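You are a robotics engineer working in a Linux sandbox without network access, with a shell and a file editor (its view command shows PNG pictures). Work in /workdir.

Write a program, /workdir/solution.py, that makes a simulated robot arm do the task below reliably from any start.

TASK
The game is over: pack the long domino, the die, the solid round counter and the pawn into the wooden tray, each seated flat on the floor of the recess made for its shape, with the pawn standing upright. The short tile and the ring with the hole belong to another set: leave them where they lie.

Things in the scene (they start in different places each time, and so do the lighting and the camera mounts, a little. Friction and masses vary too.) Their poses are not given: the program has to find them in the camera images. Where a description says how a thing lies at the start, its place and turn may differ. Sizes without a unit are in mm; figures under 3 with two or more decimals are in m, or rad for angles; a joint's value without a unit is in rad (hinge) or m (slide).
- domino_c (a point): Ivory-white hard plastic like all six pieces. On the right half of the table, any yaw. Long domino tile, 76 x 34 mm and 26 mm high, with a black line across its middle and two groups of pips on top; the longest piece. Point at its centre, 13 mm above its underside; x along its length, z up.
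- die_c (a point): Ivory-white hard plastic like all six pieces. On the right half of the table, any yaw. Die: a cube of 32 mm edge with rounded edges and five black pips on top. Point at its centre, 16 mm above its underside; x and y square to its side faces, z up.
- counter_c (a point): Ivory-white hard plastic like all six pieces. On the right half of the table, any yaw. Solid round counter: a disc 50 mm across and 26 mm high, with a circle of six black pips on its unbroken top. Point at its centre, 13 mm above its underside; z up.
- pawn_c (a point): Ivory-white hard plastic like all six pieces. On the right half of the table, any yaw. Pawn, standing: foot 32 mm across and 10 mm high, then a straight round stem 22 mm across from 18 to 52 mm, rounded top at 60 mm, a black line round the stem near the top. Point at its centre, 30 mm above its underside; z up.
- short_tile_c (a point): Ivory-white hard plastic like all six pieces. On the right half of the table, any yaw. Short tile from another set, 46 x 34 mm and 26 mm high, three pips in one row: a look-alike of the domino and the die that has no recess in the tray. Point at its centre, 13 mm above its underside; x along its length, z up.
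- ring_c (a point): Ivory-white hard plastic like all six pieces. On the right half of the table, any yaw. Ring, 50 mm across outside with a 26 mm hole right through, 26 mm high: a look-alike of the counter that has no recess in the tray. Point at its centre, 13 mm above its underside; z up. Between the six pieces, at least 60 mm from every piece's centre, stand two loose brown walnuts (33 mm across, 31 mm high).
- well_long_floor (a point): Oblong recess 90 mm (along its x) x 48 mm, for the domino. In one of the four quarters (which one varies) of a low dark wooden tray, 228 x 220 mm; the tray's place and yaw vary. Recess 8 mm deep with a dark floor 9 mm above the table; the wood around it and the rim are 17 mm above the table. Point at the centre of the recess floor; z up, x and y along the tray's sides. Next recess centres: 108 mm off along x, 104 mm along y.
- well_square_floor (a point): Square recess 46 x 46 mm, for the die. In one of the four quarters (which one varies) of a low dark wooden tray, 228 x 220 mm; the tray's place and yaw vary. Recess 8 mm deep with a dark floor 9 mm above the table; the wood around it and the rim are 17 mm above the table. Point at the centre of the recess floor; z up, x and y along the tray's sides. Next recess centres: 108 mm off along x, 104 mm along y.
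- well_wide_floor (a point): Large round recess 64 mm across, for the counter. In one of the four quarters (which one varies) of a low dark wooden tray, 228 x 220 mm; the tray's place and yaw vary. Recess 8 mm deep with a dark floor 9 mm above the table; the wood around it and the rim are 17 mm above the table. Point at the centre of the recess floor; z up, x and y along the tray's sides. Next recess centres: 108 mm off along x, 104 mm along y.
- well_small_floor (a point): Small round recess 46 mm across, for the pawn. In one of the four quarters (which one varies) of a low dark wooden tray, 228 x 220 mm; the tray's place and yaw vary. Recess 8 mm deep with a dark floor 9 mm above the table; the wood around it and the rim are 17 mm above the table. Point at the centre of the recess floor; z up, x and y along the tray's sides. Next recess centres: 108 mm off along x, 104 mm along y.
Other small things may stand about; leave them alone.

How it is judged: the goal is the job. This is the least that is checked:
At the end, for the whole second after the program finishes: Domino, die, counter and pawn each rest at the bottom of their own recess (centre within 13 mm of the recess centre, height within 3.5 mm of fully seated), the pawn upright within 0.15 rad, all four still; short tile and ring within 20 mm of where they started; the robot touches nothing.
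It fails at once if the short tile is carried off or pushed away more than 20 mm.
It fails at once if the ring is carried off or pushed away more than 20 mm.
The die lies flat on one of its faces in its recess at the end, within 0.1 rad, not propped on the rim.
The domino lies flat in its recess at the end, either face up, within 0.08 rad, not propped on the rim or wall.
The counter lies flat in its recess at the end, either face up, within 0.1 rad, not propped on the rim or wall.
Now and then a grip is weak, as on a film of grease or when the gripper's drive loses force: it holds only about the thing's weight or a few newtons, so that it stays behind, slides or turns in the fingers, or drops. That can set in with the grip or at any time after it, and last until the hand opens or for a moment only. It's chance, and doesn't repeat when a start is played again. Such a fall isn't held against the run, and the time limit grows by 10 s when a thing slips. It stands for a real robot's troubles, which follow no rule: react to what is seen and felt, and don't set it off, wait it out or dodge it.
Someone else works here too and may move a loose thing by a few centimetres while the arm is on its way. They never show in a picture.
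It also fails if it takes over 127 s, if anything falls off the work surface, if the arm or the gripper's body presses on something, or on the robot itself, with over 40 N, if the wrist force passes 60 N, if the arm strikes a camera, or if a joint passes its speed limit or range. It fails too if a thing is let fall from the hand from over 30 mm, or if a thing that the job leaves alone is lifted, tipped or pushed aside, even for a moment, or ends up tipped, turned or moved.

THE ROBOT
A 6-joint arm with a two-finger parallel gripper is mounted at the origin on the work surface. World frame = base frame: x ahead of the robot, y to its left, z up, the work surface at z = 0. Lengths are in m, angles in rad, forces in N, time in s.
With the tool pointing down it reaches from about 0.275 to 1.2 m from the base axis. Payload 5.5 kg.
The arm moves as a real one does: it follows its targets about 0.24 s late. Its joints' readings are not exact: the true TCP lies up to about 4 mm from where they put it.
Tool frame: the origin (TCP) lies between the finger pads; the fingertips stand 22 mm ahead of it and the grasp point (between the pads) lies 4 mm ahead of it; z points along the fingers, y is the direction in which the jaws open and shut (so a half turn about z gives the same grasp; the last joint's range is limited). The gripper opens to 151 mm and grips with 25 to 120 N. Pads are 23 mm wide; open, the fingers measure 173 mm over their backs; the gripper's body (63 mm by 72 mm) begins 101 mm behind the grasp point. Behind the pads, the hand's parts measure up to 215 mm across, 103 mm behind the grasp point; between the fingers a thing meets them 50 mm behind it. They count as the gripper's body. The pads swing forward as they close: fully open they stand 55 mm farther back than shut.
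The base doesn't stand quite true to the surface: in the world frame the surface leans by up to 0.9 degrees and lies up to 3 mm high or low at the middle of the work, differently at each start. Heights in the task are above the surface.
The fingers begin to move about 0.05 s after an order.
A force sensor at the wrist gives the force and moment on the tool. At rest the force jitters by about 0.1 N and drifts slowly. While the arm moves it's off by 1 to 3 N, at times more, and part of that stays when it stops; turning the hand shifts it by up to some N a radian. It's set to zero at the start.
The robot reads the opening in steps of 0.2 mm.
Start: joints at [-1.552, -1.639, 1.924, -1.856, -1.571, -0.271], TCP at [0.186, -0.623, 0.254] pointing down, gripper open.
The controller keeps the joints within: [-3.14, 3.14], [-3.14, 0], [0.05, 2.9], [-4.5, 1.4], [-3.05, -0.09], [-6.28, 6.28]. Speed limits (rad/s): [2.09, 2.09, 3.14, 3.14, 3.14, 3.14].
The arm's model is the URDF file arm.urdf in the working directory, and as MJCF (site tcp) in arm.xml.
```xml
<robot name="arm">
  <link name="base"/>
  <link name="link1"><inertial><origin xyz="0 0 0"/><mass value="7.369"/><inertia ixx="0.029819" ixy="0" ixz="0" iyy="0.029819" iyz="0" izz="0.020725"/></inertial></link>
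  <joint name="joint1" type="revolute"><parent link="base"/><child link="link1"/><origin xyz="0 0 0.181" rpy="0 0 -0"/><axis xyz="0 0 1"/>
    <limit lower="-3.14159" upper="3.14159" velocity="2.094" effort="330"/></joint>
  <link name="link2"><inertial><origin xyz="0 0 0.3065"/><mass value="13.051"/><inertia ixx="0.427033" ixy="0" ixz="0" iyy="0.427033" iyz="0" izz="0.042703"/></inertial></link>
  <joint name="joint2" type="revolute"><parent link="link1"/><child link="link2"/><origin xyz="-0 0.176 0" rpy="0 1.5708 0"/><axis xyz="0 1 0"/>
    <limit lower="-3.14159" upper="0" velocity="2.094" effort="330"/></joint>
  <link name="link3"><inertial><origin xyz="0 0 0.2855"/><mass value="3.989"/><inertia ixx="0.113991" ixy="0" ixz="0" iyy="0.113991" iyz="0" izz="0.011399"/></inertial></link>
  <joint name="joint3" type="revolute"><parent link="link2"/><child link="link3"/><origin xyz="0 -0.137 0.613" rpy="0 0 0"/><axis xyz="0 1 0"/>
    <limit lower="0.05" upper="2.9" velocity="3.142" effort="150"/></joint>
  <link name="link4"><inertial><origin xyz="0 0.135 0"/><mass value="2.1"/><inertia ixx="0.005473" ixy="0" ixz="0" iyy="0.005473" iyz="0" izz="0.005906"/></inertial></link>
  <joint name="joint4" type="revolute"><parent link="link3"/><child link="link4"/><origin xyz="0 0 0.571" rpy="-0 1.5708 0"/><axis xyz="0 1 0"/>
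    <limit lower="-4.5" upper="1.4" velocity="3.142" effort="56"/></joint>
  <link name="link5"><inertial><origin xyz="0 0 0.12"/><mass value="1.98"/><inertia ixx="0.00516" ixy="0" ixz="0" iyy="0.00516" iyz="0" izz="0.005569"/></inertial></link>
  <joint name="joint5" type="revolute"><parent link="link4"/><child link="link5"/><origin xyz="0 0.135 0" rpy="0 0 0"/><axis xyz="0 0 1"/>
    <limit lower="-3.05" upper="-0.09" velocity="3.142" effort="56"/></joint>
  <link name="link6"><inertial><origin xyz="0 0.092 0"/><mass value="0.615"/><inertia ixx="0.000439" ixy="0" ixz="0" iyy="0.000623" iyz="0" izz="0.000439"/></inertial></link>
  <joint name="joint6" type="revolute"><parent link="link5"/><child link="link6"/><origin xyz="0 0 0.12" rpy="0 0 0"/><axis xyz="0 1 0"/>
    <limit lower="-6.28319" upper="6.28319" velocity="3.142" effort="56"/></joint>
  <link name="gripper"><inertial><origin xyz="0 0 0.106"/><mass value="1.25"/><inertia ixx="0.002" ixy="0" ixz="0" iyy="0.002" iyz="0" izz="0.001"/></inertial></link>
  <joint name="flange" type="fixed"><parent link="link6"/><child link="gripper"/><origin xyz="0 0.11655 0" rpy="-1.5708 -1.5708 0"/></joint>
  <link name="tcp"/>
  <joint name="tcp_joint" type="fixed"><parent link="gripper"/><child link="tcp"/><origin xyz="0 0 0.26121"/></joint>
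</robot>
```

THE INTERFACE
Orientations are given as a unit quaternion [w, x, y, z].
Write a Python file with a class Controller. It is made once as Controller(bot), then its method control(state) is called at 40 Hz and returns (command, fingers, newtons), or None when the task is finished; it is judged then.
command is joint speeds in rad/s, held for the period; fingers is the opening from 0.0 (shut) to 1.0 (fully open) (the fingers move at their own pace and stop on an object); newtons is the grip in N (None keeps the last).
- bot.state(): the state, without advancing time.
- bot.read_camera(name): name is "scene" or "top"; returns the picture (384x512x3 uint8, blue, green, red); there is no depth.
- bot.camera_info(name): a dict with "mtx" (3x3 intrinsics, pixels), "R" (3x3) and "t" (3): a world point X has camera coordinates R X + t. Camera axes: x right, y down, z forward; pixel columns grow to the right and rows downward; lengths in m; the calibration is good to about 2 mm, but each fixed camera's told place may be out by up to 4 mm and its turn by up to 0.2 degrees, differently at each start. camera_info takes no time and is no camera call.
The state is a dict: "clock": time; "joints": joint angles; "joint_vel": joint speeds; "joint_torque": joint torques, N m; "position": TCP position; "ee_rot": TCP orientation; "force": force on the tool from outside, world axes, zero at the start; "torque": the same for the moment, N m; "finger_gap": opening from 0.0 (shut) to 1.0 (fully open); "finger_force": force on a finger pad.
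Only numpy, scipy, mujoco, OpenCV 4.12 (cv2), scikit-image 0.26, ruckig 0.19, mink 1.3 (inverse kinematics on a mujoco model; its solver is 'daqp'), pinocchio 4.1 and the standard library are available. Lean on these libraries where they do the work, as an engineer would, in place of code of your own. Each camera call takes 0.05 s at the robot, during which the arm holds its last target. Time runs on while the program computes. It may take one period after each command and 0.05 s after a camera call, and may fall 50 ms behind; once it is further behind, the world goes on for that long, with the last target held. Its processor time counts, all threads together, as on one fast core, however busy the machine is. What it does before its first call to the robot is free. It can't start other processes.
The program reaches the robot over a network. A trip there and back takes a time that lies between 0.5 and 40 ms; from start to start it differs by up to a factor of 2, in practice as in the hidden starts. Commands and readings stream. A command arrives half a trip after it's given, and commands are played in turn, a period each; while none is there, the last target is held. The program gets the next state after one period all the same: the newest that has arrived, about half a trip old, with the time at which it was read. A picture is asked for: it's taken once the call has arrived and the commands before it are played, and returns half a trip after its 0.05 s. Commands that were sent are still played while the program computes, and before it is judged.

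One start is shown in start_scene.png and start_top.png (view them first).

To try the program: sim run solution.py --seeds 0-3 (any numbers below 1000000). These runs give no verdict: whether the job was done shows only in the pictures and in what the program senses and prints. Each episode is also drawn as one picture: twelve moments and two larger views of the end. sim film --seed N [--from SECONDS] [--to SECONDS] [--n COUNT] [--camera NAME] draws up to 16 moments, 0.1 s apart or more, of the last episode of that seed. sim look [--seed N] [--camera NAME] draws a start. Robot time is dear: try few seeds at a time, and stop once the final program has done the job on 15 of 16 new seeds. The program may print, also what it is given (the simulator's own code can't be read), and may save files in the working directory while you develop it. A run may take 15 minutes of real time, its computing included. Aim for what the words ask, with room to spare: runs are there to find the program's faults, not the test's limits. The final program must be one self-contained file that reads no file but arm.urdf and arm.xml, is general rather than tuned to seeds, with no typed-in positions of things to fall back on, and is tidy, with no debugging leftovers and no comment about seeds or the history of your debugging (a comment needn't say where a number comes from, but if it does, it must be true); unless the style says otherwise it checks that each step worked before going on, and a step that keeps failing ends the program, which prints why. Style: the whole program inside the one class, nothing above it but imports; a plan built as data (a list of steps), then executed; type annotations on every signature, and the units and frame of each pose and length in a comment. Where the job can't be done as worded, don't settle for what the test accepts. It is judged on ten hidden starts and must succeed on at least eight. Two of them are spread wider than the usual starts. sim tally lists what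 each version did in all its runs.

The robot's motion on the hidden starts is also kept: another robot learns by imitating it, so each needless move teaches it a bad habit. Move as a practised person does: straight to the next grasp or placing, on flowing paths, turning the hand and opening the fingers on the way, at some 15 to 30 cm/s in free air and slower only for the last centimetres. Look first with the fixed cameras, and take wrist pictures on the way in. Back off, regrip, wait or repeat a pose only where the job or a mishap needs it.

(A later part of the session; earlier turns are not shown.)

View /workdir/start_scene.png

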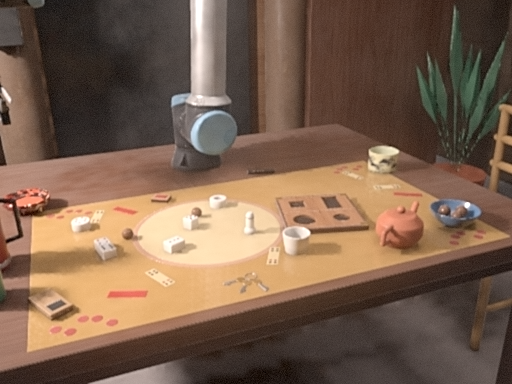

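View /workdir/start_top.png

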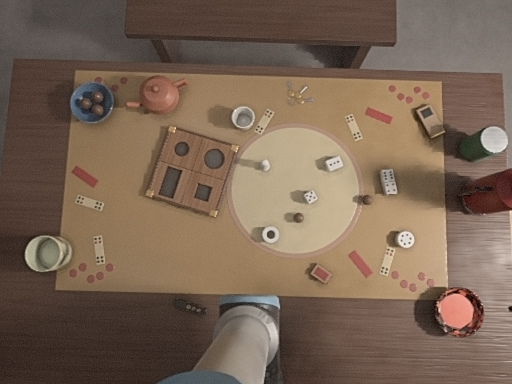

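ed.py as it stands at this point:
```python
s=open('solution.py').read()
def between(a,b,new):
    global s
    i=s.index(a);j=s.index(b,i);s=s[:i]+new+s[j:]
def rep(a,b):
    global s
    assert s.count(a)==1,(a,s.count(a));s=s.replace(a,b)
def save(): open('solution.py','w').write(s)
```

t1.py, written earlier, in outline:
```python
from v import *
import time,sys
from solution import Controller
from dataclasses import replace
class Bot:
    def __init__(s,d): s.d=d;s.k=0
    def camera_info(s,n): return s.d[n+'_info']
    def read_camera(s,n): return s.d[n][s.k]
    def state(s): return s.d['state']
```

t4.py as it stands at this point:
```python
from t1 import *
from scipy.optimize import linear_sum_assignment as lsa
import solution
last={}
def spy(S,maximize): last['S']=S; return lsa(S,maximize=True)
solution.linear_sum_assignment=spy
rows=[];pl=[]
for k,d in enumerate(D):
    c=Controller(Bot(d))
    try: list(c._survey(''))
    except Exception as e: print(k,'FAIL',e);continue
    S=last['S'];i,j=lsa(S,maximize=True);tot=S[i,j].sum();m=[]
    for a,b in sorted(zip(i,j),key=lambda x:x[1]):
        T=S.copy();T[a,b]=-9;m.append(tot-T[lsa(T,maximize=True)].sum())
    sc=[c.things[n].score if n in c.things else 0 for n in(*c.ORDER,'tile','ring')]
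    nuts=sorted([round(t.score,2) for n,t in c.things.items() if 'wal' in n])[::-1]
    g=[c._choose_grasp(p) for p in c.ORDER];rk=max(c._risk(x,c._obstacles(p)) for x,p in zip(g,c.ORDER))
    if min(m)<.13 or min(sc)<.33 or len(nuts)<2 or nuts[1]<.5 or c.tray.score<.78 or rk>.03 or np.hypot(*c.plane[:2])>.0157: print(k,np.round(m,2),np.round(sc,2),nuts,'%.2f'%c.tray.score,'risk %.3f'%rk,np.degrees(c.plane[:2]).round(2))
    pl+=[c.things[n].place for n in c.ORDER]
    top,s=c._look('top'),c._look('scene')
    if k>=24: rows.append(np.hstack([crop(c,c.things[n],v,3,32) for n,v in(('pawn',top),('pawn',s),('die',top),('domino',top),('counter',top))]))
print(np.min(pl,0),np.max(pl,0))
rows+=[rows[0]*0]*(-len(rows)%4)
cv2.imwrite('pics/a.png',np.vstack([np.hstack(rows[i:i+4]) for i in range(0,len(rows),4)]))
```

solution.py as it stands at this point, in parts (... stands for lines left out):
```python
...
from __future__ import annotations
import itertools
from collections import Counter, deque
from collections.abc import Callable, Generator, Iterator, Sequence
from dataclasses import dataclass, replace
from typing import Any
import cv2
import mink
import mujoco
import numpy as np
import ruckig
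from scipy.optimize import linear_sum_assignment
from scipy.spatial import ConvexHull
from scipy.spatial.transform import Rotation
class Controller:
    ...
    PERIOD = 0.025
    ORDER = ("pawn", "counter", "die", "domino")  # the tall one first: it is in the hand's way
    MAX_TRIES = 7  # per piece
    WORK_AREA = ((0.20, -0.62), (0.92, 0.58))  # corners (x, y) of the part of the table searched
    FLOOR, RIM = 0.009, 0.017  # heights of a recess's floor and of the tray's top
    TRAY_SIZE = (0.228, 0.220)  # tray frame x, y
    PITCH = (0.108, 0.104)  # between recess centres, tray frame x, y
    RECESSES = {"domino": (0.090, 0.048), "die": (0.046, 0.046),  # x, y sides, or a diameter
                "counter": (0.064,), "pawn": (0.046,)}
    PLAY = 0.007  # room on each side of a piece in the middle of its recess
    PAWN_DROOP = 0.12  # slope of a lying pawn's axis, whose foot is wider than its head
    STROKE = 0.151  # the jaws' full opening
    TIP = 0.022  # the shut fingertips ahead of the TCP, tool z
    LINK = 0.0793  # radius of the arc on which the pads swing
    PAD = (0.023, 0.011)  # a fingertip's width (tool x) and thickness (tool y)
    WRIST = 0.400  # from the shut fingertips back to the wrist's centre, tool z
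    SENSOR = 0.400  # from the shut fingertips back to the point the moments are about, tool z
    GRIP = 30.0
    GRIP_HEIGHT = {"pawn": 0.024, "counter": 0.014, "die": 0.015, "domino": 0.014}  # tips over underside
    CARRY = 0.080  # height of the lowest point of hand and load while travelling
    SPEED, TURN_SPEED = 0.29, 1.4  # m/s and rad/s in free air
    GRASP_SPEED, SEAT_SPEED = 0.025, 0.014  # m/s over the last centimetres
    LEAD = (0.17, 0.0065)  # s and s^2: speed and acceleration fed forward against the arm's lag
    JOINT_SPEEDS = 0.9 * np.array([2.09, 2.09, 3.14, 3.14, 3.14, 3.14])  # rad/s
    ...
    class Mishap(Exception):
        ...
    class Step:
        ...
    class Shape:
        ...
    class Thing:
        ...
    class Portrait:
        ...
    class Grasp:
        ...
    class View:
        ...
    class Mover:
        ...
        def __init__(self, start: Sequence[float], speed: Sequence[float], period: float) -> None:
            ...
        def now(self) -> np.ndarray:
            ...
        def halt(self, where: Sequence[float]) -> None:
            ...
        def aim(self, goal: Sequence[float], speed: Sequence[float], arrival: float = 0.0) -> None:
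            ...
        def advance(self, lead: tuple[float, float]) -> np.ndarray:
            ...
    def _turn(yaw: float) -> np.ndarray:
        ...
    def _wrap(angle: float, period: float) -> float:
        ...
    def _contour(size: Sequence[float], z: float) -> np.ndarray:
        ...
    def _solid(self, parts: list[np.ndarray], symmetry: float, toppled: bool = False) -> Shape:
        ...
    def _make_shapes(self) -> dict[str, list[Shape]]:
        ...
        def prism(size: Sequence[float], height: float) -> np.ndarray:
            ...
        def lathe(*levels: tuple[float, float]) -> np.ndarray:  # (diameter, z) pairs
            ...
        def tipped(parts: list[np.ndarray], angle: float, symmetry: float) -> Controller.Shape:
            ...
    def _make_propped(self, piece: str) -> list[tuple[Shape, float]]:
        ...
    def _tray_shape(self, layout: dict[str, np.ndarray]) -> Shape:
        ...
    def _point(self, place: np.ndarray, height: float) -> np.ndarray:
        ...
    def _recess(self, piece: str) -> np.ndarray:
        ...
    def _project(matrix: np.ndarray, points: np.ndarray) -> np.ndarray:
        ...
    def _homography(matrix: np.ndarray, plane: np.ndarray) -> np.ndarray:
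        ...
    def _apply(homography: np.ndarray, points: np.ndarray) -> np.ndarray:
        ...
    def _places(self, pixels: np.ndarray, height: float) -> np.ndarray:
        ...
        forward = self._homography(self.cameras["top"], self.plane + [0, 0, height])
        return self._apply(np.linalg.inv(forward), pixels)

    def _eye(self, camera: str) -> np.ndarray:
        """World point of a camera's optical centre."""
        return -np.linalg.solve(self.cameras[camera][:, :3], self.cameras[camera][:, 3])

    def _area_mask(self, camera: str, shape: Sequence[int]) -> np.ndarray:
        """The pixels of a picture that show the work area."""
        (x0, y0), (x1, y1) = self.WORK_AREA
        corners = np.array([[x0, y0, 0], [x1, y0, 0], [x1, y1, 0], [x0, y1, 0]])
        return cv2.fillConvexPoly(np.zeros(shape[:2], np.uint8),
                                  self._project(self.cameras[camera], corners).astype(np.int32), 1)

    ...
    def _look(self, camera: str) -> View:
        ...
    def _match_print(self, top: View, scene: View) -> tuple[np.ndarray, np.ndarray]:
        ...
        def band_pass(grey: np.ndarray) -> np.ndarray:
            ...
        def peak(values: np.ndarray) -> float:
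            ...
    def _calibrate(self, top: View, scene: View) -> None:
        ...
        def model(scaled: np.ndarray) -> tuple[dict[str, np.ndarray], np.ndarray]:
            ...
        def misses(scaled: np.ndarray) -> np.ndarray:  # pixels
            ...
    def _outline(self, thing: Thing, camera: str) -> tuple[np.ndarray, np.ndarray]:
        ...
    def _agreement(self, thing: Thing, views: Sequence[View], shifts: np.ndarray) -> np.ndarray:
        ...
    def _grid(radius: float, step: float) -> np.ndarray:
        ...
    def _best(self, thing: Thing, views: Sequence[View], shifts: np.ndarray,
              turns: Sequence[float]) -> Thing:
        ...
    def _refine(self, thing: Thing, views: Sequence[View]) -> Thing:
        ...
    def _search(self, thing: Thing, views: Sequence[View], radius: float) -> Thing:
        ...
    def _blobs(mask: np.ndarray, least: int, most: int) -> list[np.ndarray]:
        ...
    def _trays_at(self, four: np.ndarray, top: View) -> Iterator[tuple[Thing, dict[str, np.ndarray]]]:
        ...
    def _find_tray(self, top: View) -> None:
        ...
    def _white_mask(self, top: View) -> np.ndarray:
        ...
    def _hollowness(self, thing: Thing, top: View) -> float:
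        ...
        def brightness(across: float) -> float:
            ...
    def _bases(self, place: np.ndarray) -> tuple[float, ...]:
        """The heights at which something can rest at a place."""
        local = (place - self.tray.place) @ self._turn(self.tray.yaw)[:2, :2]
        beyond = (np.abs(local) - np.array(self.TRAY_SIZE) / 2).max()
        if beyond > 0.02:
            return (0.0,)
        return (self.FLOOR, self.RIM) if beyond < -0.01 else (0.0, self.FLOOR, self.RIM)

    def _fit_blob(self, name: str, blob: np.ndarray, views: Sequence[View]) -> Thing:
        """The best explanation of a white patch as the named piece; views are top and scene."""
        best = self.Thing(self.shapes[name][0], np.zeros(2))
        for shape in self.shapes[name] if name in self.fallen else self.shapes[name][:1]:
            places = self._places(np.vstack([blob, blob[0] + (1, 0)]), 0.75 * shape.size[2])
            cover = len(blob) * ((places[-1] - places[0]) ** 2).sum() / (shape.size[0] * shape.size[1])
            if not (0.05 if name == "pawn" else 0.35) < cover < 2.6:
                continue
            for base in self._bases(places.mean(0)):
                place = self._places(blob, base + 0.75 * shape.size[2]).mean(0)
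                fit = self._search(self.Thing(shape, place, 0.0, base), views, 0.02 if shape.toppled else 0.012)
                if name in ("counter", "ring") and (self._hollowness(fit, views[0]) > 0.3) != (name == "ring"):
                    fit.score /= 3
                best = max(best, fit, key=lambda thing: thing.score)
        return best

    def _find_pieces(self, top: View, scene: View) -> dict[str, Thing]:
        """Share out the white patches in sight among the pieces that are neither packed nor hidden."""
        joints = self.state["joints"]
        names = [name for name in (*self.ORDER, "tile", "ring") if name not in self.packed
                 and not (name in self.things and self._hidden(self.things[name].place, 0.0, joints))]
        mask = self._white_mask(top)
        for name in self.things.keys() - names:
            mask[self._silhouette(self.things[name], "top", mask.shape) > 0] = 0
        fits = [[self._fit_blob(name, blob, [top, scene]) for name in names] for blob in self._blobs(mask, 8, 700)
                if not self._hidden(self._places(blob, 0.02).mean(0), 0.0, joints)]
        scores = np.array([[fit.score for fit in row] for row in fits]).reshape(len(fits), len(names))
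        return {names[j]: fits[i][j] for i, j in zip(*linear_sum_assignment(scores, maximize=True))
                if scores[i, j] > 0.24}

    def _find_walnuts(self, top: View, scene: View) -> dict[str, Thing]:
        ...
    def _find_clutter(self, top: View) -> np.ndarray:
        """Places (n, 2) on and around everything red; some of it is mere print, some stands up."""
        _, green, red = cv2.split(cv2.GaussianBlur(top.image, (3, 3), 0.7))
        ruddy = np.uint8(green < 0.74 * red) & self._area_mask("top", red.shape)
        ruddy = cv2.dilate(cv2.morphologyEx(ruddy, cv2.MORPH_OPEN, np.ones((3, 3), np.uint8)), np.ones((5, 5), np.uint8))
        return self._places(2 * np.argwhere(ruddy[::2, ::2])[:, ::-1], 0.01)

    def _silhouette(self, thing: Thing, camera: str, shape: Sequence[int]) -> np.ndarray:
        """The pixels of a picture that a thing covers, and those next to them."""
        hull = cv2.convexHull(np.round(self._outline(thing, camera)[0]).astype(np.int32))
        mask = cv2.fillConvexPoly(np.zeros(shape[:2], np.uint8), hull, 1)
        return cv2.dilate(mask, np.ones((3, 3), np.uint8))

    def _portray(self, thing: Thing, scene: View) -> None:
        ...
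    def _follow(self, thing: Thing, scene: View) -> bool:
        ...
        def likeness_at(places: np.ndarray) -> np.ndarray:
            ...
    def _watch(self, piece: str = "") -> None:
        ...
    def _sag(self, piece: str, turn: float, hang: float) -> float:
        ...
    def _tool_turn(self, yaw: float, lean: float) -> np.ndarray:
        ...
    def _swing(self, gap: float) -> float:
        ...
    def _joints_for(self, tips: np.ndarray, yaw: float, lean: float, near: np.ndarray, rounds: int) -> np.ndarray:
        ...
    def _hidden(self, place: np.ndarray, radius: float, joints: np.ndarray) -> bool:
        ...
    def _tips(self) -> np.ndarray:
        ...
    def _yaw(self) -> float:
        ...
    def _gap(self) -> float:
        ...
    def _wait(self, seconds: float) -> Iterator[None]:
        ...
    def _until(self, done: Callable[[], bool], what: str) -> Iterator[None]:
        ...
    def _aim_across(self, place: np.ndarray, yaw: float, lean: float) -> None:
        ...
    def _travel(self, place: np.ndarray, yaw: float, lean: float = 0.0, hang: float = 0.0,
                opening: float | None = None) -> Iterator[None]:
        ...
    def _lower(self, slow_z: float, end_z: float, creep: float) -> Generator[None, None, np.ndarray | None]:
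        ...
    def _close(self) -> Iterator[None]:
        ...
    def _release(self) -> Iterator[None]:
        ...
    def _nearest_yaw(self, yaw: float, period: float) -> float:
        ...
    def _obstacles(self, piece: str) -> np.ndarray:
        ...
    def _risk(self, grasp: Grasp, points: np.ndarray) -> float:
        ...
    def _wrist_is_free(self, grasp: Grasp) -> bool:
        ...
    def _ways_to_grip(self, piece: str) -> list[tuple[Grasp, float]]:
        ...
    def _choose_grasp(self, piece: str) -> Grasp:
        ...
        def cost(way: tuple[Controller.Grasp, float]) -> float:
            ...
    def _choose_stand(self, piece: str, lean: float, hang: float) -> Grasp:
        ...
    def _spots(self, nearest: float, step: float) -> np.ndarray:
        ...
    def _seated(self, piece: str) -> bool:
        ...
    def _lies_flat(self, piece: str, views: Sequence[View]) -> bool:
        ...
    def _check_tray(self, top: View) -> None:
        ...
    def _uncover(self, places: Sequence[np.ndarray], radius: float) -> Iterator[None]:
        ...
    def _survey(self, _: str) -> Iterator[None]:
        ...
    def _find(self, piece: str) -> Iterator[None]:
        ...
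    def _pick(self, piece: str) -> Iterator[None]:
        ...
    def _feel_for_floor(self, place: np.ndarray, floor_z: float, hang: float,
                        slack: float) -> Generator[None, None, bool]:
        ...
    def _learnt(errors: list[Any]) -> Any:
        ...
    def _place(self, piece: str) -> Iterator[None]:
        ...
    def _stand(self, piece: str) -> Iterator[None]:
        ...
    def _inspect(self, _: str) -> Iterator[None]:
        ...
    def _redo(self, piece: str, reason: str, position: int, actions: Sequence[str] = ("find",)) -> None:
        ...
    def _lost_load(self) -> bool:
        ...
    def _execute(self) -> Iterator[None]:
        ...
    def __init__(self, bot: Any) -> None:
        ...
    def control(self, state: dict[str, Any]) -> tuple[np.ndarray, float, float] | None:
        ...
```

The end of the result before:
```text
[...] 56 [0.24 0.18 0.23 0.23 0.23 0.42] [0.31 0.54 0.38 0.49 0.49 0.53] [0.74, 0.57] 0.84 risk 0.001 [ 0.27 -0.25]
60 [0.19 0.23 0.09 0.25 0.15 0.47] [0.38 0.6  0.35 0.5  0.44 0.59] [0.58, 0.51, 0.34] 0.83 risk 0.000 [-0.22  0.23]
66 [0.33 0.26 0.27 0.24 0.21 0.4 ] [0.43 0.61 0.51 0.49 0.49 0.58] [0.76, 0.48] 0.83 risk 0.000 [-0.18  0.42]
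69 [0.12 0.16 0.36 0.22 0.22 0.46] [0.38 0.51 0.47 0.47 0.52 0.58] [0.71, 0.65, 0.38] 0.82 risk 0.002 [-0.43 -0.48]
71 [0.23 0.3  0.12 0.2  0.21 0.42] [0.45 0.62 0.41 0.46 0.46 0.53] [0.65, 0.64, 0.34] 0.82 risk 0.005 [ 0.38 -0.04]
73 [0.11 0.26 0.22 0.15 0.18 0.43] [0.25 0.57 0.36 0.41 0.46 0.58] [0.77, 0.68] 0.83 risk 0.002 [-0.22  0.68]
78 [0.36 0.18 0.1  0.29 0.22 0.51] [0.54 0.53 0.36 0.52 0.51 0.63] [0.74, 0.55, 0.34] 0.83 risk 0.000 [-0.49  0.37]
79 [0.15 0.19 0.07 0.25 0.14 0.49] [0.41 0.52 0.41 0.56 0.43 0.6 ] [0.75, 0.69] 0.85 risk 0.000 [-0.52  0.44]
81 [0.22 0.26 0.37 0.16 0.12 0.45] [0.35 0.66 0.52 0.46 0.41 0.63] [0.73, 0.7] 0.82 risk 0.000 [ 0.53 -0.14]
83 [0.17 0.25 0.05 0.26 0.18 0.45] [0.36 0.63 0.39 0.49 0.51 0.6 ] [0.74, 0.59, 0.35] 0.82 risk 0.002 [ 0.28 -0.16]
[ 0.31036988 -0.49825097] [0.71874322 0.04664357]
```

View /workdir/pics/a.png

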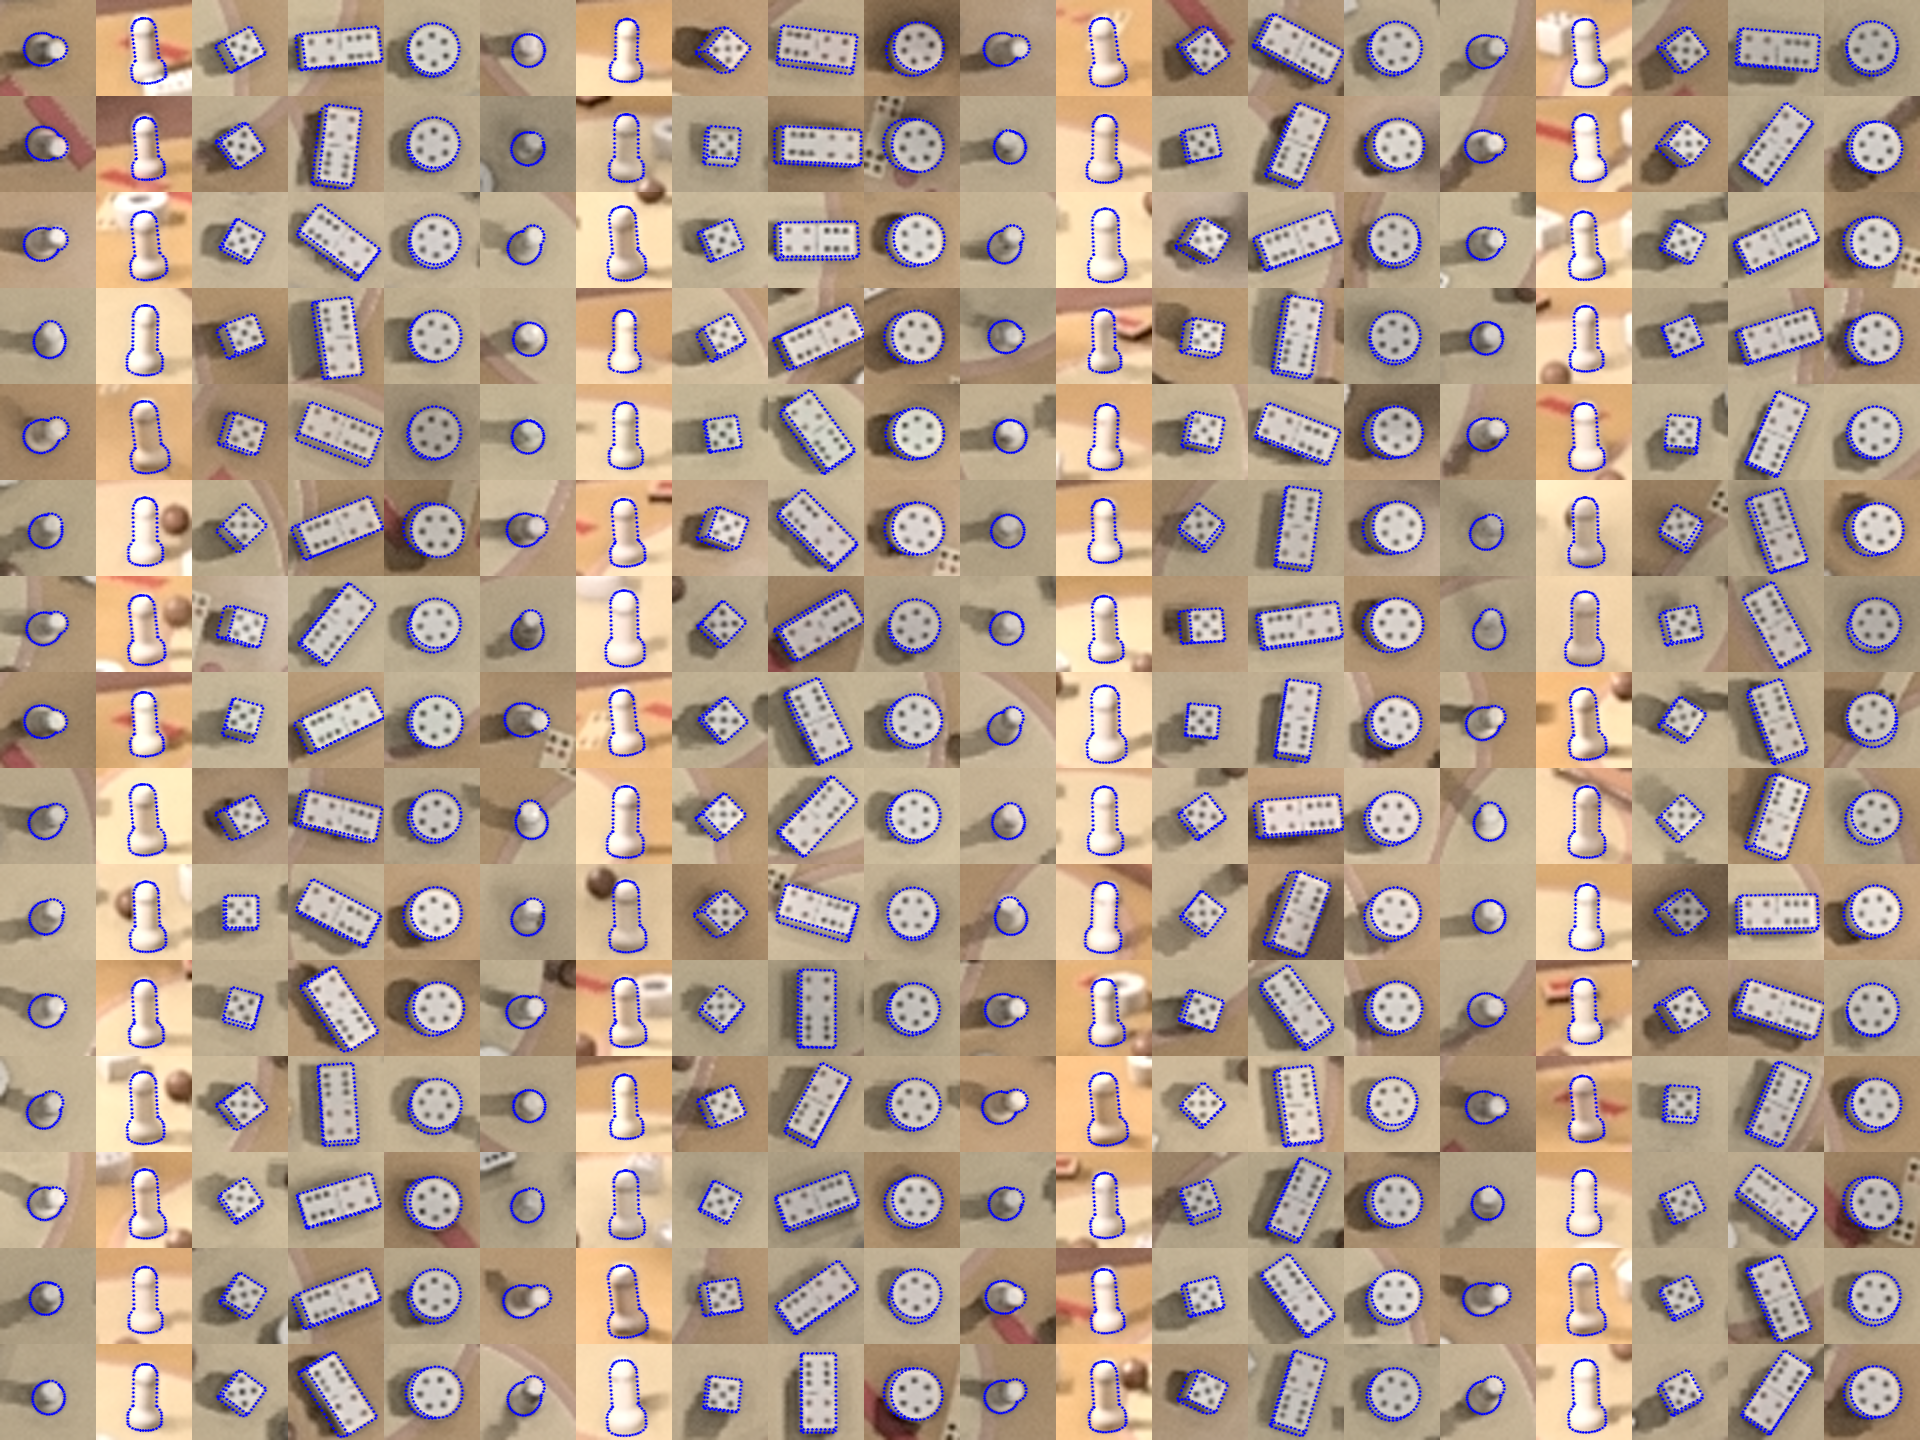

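```bash
cd /workdir; python - <<'E'
from ed import *
rep('''    def _fit_blob(self, name: str, blob: np.ndarray, views: Sequence[View]) -> Thing:
        """The best explanation of a white patch as the named piece; views are top and scene."""''','''    def _white_fit(self, thing: Thing, white: np.ndarray) -> float:
        """1 if a thing's outline in the top picture is full of white and has none around it, at worst 0."""
        inside = self._silhouette(thing, "top", white.shape, 0)
        around = self._silhouette(thing, "top", white.shape, 5) - self._silhouette(thing, "top", white.shape, 1)
        return max(0.0, cv2.mean(white, inside)[0] - 2 * cv2.mean(white, around)[0])

    def _fit_blob(self, name: str, blob: np.ndarray, white: np.ndarray, views: Sequence[View]) -> Thing:
        """The best explanation of a patch of the white mask as the named piece; views are top and scene."""''')
rep('''                if name in ("counter", "ring") and''','''                fit.score = 0.75 * fit.score + 0.25 * self._white_fit(fit, white)
                if name in ("counter", "ring") and''')
rep("self._fit_blob(name, blob, [top, scene])","self._fit_blob(name, blob, mask, [top, scene])")
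rep("camera: str, shape: Sequence[int]) -> np.ndarray:\n        \"\"\"The pixels of a picture that a thing covers, and those next to them.","camera: str, shape: Sequence[int], grow: int = 1) -> np.ndarray:\n        \"\"\"The pixels of a picture that a thing covers, widened by some pixels.")
rep("return cv2.dilate(mask, np.ones((3, 3), np.uint8))","return cv2.dilate(mask, np.ones((2 * grow + 1, 2 * grow + 1), np.uint8))")
save()
E
sed -i 's/    pl+=/    T=S.copy();T[i]=0;cl.append([*T.max(0),*sc,*m])\n    pl+=/; s/pl=\[\]/pl=[];cl=[]/; s/^print(np.min(pl/cl=np.array(cl);print("clutter max",cl[:,:6].max(0).round(2),"min score",cl[:,6:12].min(0).round(2),"min margin",cl[:,12:].min(0).round(2))\nprint(np.min(pl/' t4.py;  OMP_NUM_THREADS=1 python t4.py
```

```text
11 [0.23 0.21 0.27 0.25 0.27 0.45] [0.33 0.59 0.49 0.54 0.57 0.58] [0.7, 0.55, 0.33] 0.84 risk 0.000 [ 0.22 -0.27]
15 [0.03 0.3  0.04 0.33 0.1  0.45] [0.26 0.63 0.44 0.57 0.51 0.62] [0.74, 0.62] 0.84 risk 0.000 [0.45 0.  ]
17 [0.1  0.15 0.19 0.35 0.27 0.37] [0.33 0.53 0.5  0.58 0.54 0.5 ] [0.77, 0.61, 0.33] 0.80 risk 0.002 [0.11 0.64]
21 [0.11 0.23 0.27 0.31 0.22 0.47] [0.33 0.55 0.45 0.57 0.49 0.58] [0.74, 0.72] 0.82 risk 0.000 [-0.58 -0.23]
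22 [0.31 0.24 0.22 0.25 0.24 0.42] [0.48 0.65 0.45 0.61 0.57 0.55] [0.72, 0.4, 0.35] 0.84 risk 0.011 [-0.44 -0.19]
23 [0.15 0.25 0.11 0.31 0.11 0.44] [0.38 0.62 0.42 0.54 0.57 0.56] [0.75, 0.74] 0.84 risk 0.012 [ 0.41 -0.31]
24 [0.15 0.23 0.22 0.32 0.22 0.46] [0.32 0.6  0.46 0.58 0.57 0.57] [0.75, 0.74, 0.34] 0.85 risk 0.000 [ 0.67 -0.4 ]
26 [0.16 0.2  0.26 0.33 0.26 0.44] [0.32 0.57 0.5  0.56 0.54 0.56] [0.75, 0.65] 0.82 risk 0.004 [-0.01  0.67]
31 [0.4  0.32 0.12 0.32 0.12 0.43] [0.54 0.66 0.48 0.63 0.53 0.58] [0.75, 0.74, 0.35] 0.82 risk 0.000 [-0.32 -0.31]
32 [0.15 0.24 0.15 0.31 0.16 0.39] [0.28 0.59 0.45 0.55 0.56 0.51] [0.73, 0.7, 0.36] 0.82 risk 0.002 [0.63 0.29]
34 [0.15 0.2  0.15 0.33 0.15 0.47] [0.31 0.6  0.43 0.57 0.49 0.58] [0.75, 0.67, 0.34] 0.84 risk 0.000 [0.68 0.17]
46 [0.1  0.23 0.1  0.33 0.23 0.45] [0.3  0.6  0.46 0.57 0.53 0.57] [0.73, 0.58] 0.82 risk 0.000 [ 0.14 -0.16]
47 [0.19 0.19 0.18 0.25 0.16 0.47] [0.3  0.64 0.48 0.48 0.46 0.61] [0.61, 0.57] 0.81 risk 0.000 [-0.16  0.32]
54 [0.09 0.18 0.18 0.29 0.19 0.41] [0.32 0.62 0.52 0.58 0.55 0.61] [0.77, 0.73] 0.83 risk 0.000 [-0.39  0.27]
55 [0.29 0.12 0.21 0.27 0.24 0.46] [0.45 0.54 0.39 0.52 0.55 0.6 ] [0.76, 0.61, 0.33] 0.85 risk 0.005 [-0.34  0.08]
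56 [0.26 0.22 0.24 0.28 0.24 0.44] [0.32 0.62 0.43 0.54 0.56 0.57] [0.74, 0.57] 0.84 risk 0.001 [ 0.27 -0.25]
66 [0.3  0.27 0.29 0.33 0.29 0.45] [0.39 0.64 0.57 0.57 0.58 0.58] [0.76, 0.48] 0.83 risk 0.000 [-0.18  0.42]
70 [0.16 0.16 0.19 0.26 0.24 0.44] [0.31 0.53 0.45 0.52 0.52 0.57] [0.72, 0.5] 0.81 risk 0.001 [-0.    0.49]
77 [0.18 0.12 0.18 0.34 0.18 0.42] [0.33 0.6  0.43 0.59 0.51 0.58] [0.75, 0.62] 0.83 risk 0.000 [-0.37  0.29]
79 [0.08 0.22 0.13 0.32 0.18 0.49] [0.36 0.59 0.48 0.61 0.5  0.61] [0.75, 0.69] 0.85 risk 0.000 [-0.52  0.44]
81 [0.08 0.33 0.2  0.3  0.2  0.44] [0.32 0.67 0.58 0.58 0.49 0.62] [0.73, 0.7] 0.82 risk 0.000 [ 0.53 -0.14]
83 [0.07 0.34 0.07 0.33 0.19 0.41] [0.32 0.65 0.46 0.58 0.59 0.6 ] [0.74, 0.59, 0.35] 0.82 risk 0.002 [ 0.28 -0.16]
clutter max [0.28 0.48 0.32 0.4  0.33 0.19] min score [0.26 0.53 0.39 0.47 0.46 0.5 ] min margin [0.03 0.12 0.04 0.14 0.1  0.37]
[ 0.31036988 -0.49825097] [0.71874322 0.04664357]
```

```bash
cd /workdir; cat > t5.py <<'E'
from t1 import *
R=[]
for k,d in enumerate(D):
    c=Controller(Bot(d));F=[];o=c._fit_blob
    def spy(n,*a): f=o(n,*a);F.append((n,f));return f
    c._fit_blob=spy;list(c._survey(''));top,s=c._look('top'),c._look('scene')
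    for n,f in F:
        if f.score>0 and n in c.ORDER and min(np.linalg.norm(f.place-t.place) for m,t in c.things.items() if 'wal' not in m)>.03: R.append((c.things[n].score-f.score,k,n,f,np.hstack([crop(c,f,top,4,40),crop(c,f,s,4,40)])))
R.sort(key=lambda r:r[0])
for r in R[:24]: print(round(r[0],2),r[1],r[2],r[3].place.round(2),round(r[3].score,2))
cv2.imwrite('pics/a.png',np.vstack([np.hstack([r[4] for r in R[i:i+6]]) for i in(0,6,12,18)]))
E
OMP_NUM_THREADS=1 python t5.py
```

View /workdir/pics/a.png

```text
0.03 15 pawn [ 0.23 -0.47] 0.24
0.08 79 pawn [ 0.36 -0.59] 0.28
0.08 81 pawn [ 0.87 -0.46] 0.24
0.08 79 pawn [ 0.22 -0.47] 0.28
0.08 79 pawn [ 0.37 -0.59] 0.28
0.09 54 pawn [ 0.81 -0.45] 0.23
0.1 17 pawn [ 0.79 -0.53] 0.23
0.11 21 pawn [0.82 0.08] 0.23
0.11 46 pawn [ 0.46 -0.59] 0.19
0.12 55 counter [0.85 0.04] 0.42
0.12 46 pawn [ 0.36 -0.6 ] 0.19
0.12 77 counter [0.79 0.06] 0.48
0.13 30 pawn [ 0.45 -0.59] 0.23
0.13 15 pawn [ 0.21 -0.57] 0.13
0.14 46 pawn [ 0.31 -0.6 ] 0.16
0.14 25 domino [ 0.23 -0.04] 0.36
0.14 83 die [ 0.83 -0.54] 0.32
0.14 46 pawn [ 0.33 -0.6 ] 0.16
0.15 49 domino [ 0.79 -0.51] 0.4
0.15 60 pawn [ 0.8 -0.5] 0.21
0.15 34 pawn [ 0.58 -0.6 ] 0.16
0.15 49 counter [0.81 0.06] 0.4
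0.15 15 pawn [ 0.86 -0.19] 0.11
0.15 24 pawn [ 0.81 -0.55] 0.16
```

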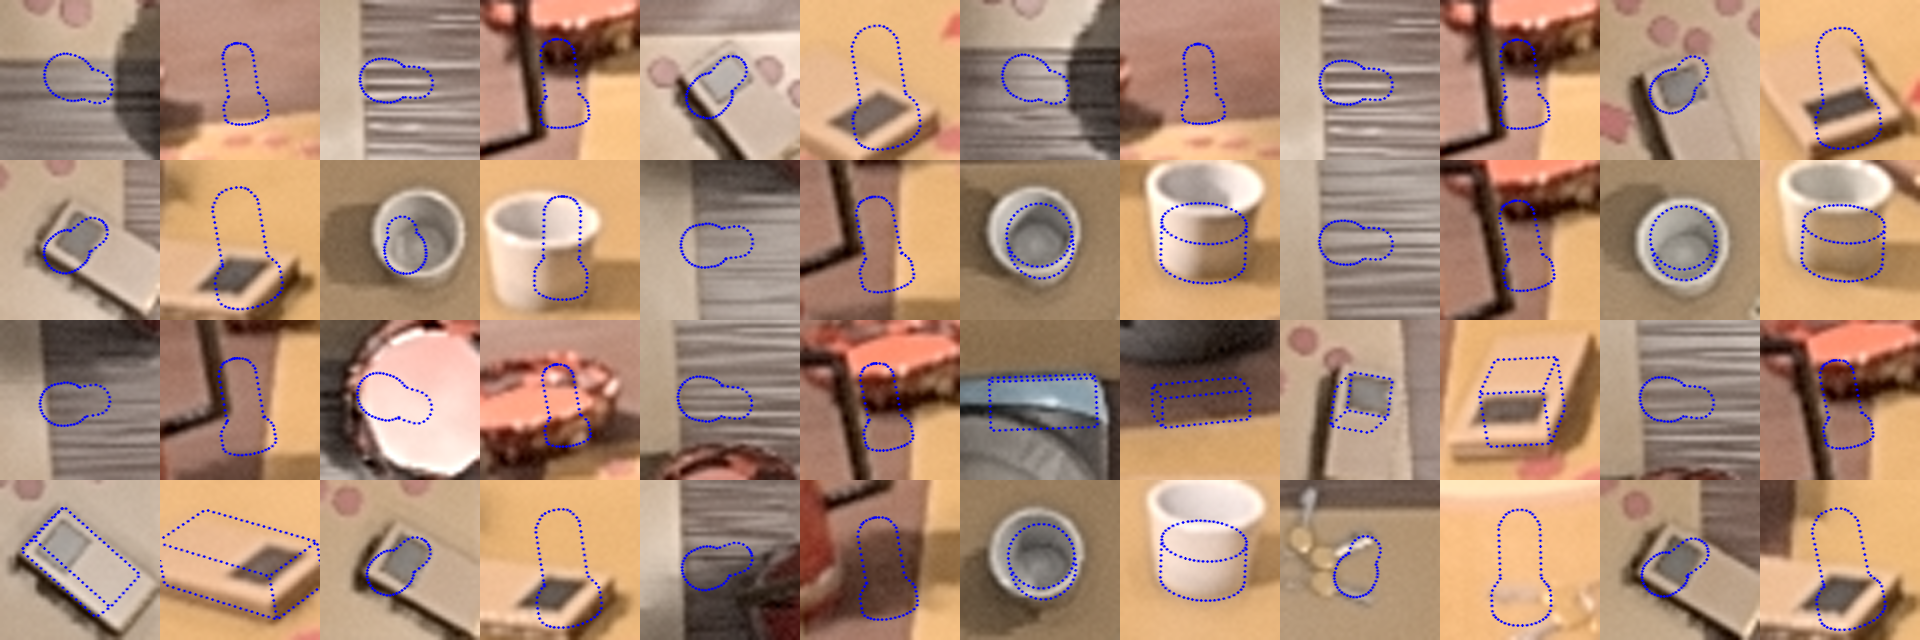

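```bash
cd /workdir; python - <<'E'
from ed import *
rep('''                fit.score = 0.75 * fit.score + 0.25 * self._white_fit(fit, white)
''','''                worst = min(self._agreement(fit, [view], np.zeros((1, 3)))[0] for view in views)
                fit.score = (fit.score + worst) / 2  # clutter tends to match in one picture only
                if name != "pawn":  # of a pawn, only the head looks white
                    fit.score = 0.75 * fit.score + 0.25 * self._white_fit(fit, white)
''')
save()
E
OMP_NUM_THREADS=1 python t4.py;OMP_NUM_THREADS=1 python t5.py | head -8
```

```text
6 [0.2  0.21 0.12 0.24 0.16 0.39] [0.38 0.57 0.35 0.48 0.49 0.5 ] [0.66, 0.64] 0.83 risk 0.001 [-0.55  0.2 ]
7 [0.21 0.21 0.37 0.33 0.21 0.48] [0.3  0.63 0.46 0.57 0.46 0.59] [0.76, 0.64, 0.33] 0.83 risk 0.006 [0.32 0.67]
9 [0.24 0.24 0.19 0.28 0.19 0.4 ] [0.31 0.57 0.41 0.52 0.43 0.51] [0.61, 0.59, 0.41] 0.82 risk 0.000 [-0.44 -0.07]
15 [0.16 0.27 0.16 0.25 0.19 0.51] [0.26 0.56 0.39 0.48 0.47 0.58] [0.74, 0.62] 0.84 risk 0.000 [0.45 0.  ]
17 [0.16 0.17 0.25 0.3  0.27 0.35] [0.32 0.48 0.47 0.52 0.53 0.45] [0.77, 0.61, 0.33] 0.80 risk 0.002 [0.11 0.64]
22 [0.37 0.2  0.21 0.21 0.19 0.4 ] [0.5  0.6  0.42 0.55 0.49 0.51] [0.72, 0.4, 0.35] 0.84 risk 0.011 [-0.44 -0.19]
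23 [0.12 0.27 0.15 0.26 0.15 0.4 ] [0.36 0.58 0.39 0.46 0.54 0.51] [0.75, 0.74] 0.84 risk 0.012 [ 0.41 -0.31]
24 [0.22 0.2  0.27 0.3  0.2  0.41] [0.33 0.53 0.44 0.53 0.53 0.5 ] [0.75, 0.74, 0.34] 0.85 risk 0.000 [ 0.67 -0.4 ]
26 [0.22 0.2  0.23 0.29 0.22 0.41] [0.33 0.5  0.47 0.51 0.52 0.51] [0.75, 0.65] 0.82 risk 0.004 [-0.01  0.67]
27 [0.22 0.18 0.11 0.23 0.11 0.34] [0.34 0.5  0.4  0.45 0.48 0.45] [0.72, 0.7, 0.44] 0.81 risk 0.001 [-0.49 -0.03]
29 [0.24 0.14 0.34 0.42 0.2  0.45] [0.32 0.53 0.49 0.65 0.5  0.58] [0.73, 0.7, 0.33] 0.84 risk 0.000 [0.53 0.49]
30 [0.09 0.31 0.22 0.24 0.23 0.46] [0.31 0.58 0.43 0.48 0.46 0.54] [0.73, 0.65] 0.85 risk 0.000 [-0.3   0.05]
31 [0.48 0.31 0.11 0.33 0.11 0.42] [0.53 0.6  0.46 0.57 0.49 0.52] [0.75, 0.74, 0.35] 0.82 risk 0.000 [-0.32 -0.31]
32 [0.23 0.23 0.21 0.28 0.19 0.35] [0.29 0.52 0.35 0.5  0.47 0.44] [0.73, 0.7, 0.36] 0.82 risk 0.002 [0.63 0.29]
33 [0.11 0.25 0.23 0.3  0.22 0.44] [0.37 0.59 0.46 0.55 0.48 0.55] [0.63, 0.62] 0.82 risk 0.000 [ 0.26 -0.83]
34 [0.13 0.13 0.11 0.28 0.11 0.43] [0.26 0.54 0.38 0.52 0.44 0.52] [0.75, 0.67, 0.34] 0.84 risk 0.000 [0.68 0.17]
35 [0.25 0.28 0.24 0.26 0.24 0.49] [0.31 0.58 0.47 0.49 0.53 0.59] [0.7, 0.6, 0.37] 0.84 risk 0.000 [-0.01 -0.3 ]
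46 [0.11 0.22 0.17 0.3  0.22 0.42] [0.28 0.59 0.41 0.52 0.49 0.52] [0.73, 0.58] 0.82 risk 0.000 [ 0.14 -0.16]
47 [0.16 0.2  0.16 0.22 0.09 0.39] [0.25 0.6  0.44 0.43 0.39 0.56] [0.61, 0.57] 0.81 risk 0.000 [-0.16  0.32]
49 [0.28 0.11 0.12 0.12 0.12 0.37] [0.38 0.46 0.38 0.48 0.45 0.48] [0.77, 0.74, 0.38] 0.85 risk 0.002 [-0.01 -0.48]
54 [0.16 0.22 0.2  0.28 0.2  0.46] [0.28 0.57 0.47 0.53 0.51 0.58] [0.77, 0.73] 0.83 risk 0.000 [-0.39  0.27]
55 [0.49 0.13 0.19 0.23 0.2  0.43] [0.53 0.48 0.33 0.45 0.47 0.56] [0.76, 0.61, 0.33] 0.85 risk 0.005 [-0.34  0.08]
56 [0.29 0.21 0.19 0.26 0.18 0.4 ] [0.29 0.56 0.38 0.48 0.49 0.52] [0.74, 0.57] 0.84 risk 0.001 [ 0.27 -0.25]
58 [0.27 0.17 0.2  0.27 0.17 0.36] [0.31 0.52 0.43 0.56 0.46 0.5 ] [0.74, 0.57, 0.33] 0.81 risk 0.013 [ 0.05 -0.09]
60 [0.18 0.26 0.12 0.27 0.12 0.44] [0.34 0.59 0.39 0.5  0.48 0.54] [0.58, 0.51, 0.34] 0.83 risk 0.000 [-0.22  0.23]
66 [0.42 0.29 0.23 0.3  0.23 0.4 ] [0.43 0.6  0.52 0.5  0.5  0.5 ] [0.76, 0.48] 0.83 risk 0.000 [-0.18  0.42]
73 FAIL could not find the pawn
74 [0.28 0.23 0.3  0.29 0.29 0.35] [0.32 0.52 0.39 0.49 0.53 0.49] [0.65, 0.6] 0.84 risk 0.002 [ 0.11 -0.58]
77 [0.31 0.12 0.2  0.31 0.17 0.4 ] [0.39 0.57 0.38 0.52 0.47 0.55] [0.75, 0.62] 0.83 risk 0.000 [-0.37  0.29]
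clutter max [0.26 0.45 0.29 0.36 0.31 0.15] min score [0.25 0.46 0.33 0.4  0.39 0.44] min margin [0.09 0.11 0.11 0.12 0.09 0.34]
[ 0.31036988 -0.49825097] [0.71874322 0.04664357]
Traceback (most recent call last):
  File "/workdir/t5.py", line 6, in <module>
    c._fit_blob=spy;list(c._survey(''));top,s=c._look('top'),c._look('scene')
                    ~~~~^^^^^^^^^^^^^^^
  File "/workdir/solution.py", line 939, in _survey
    raise self.Mishap(f"could not find the {' or the '.join(missing)}")
solution.Controller.Mishap: could not find the pawn
```

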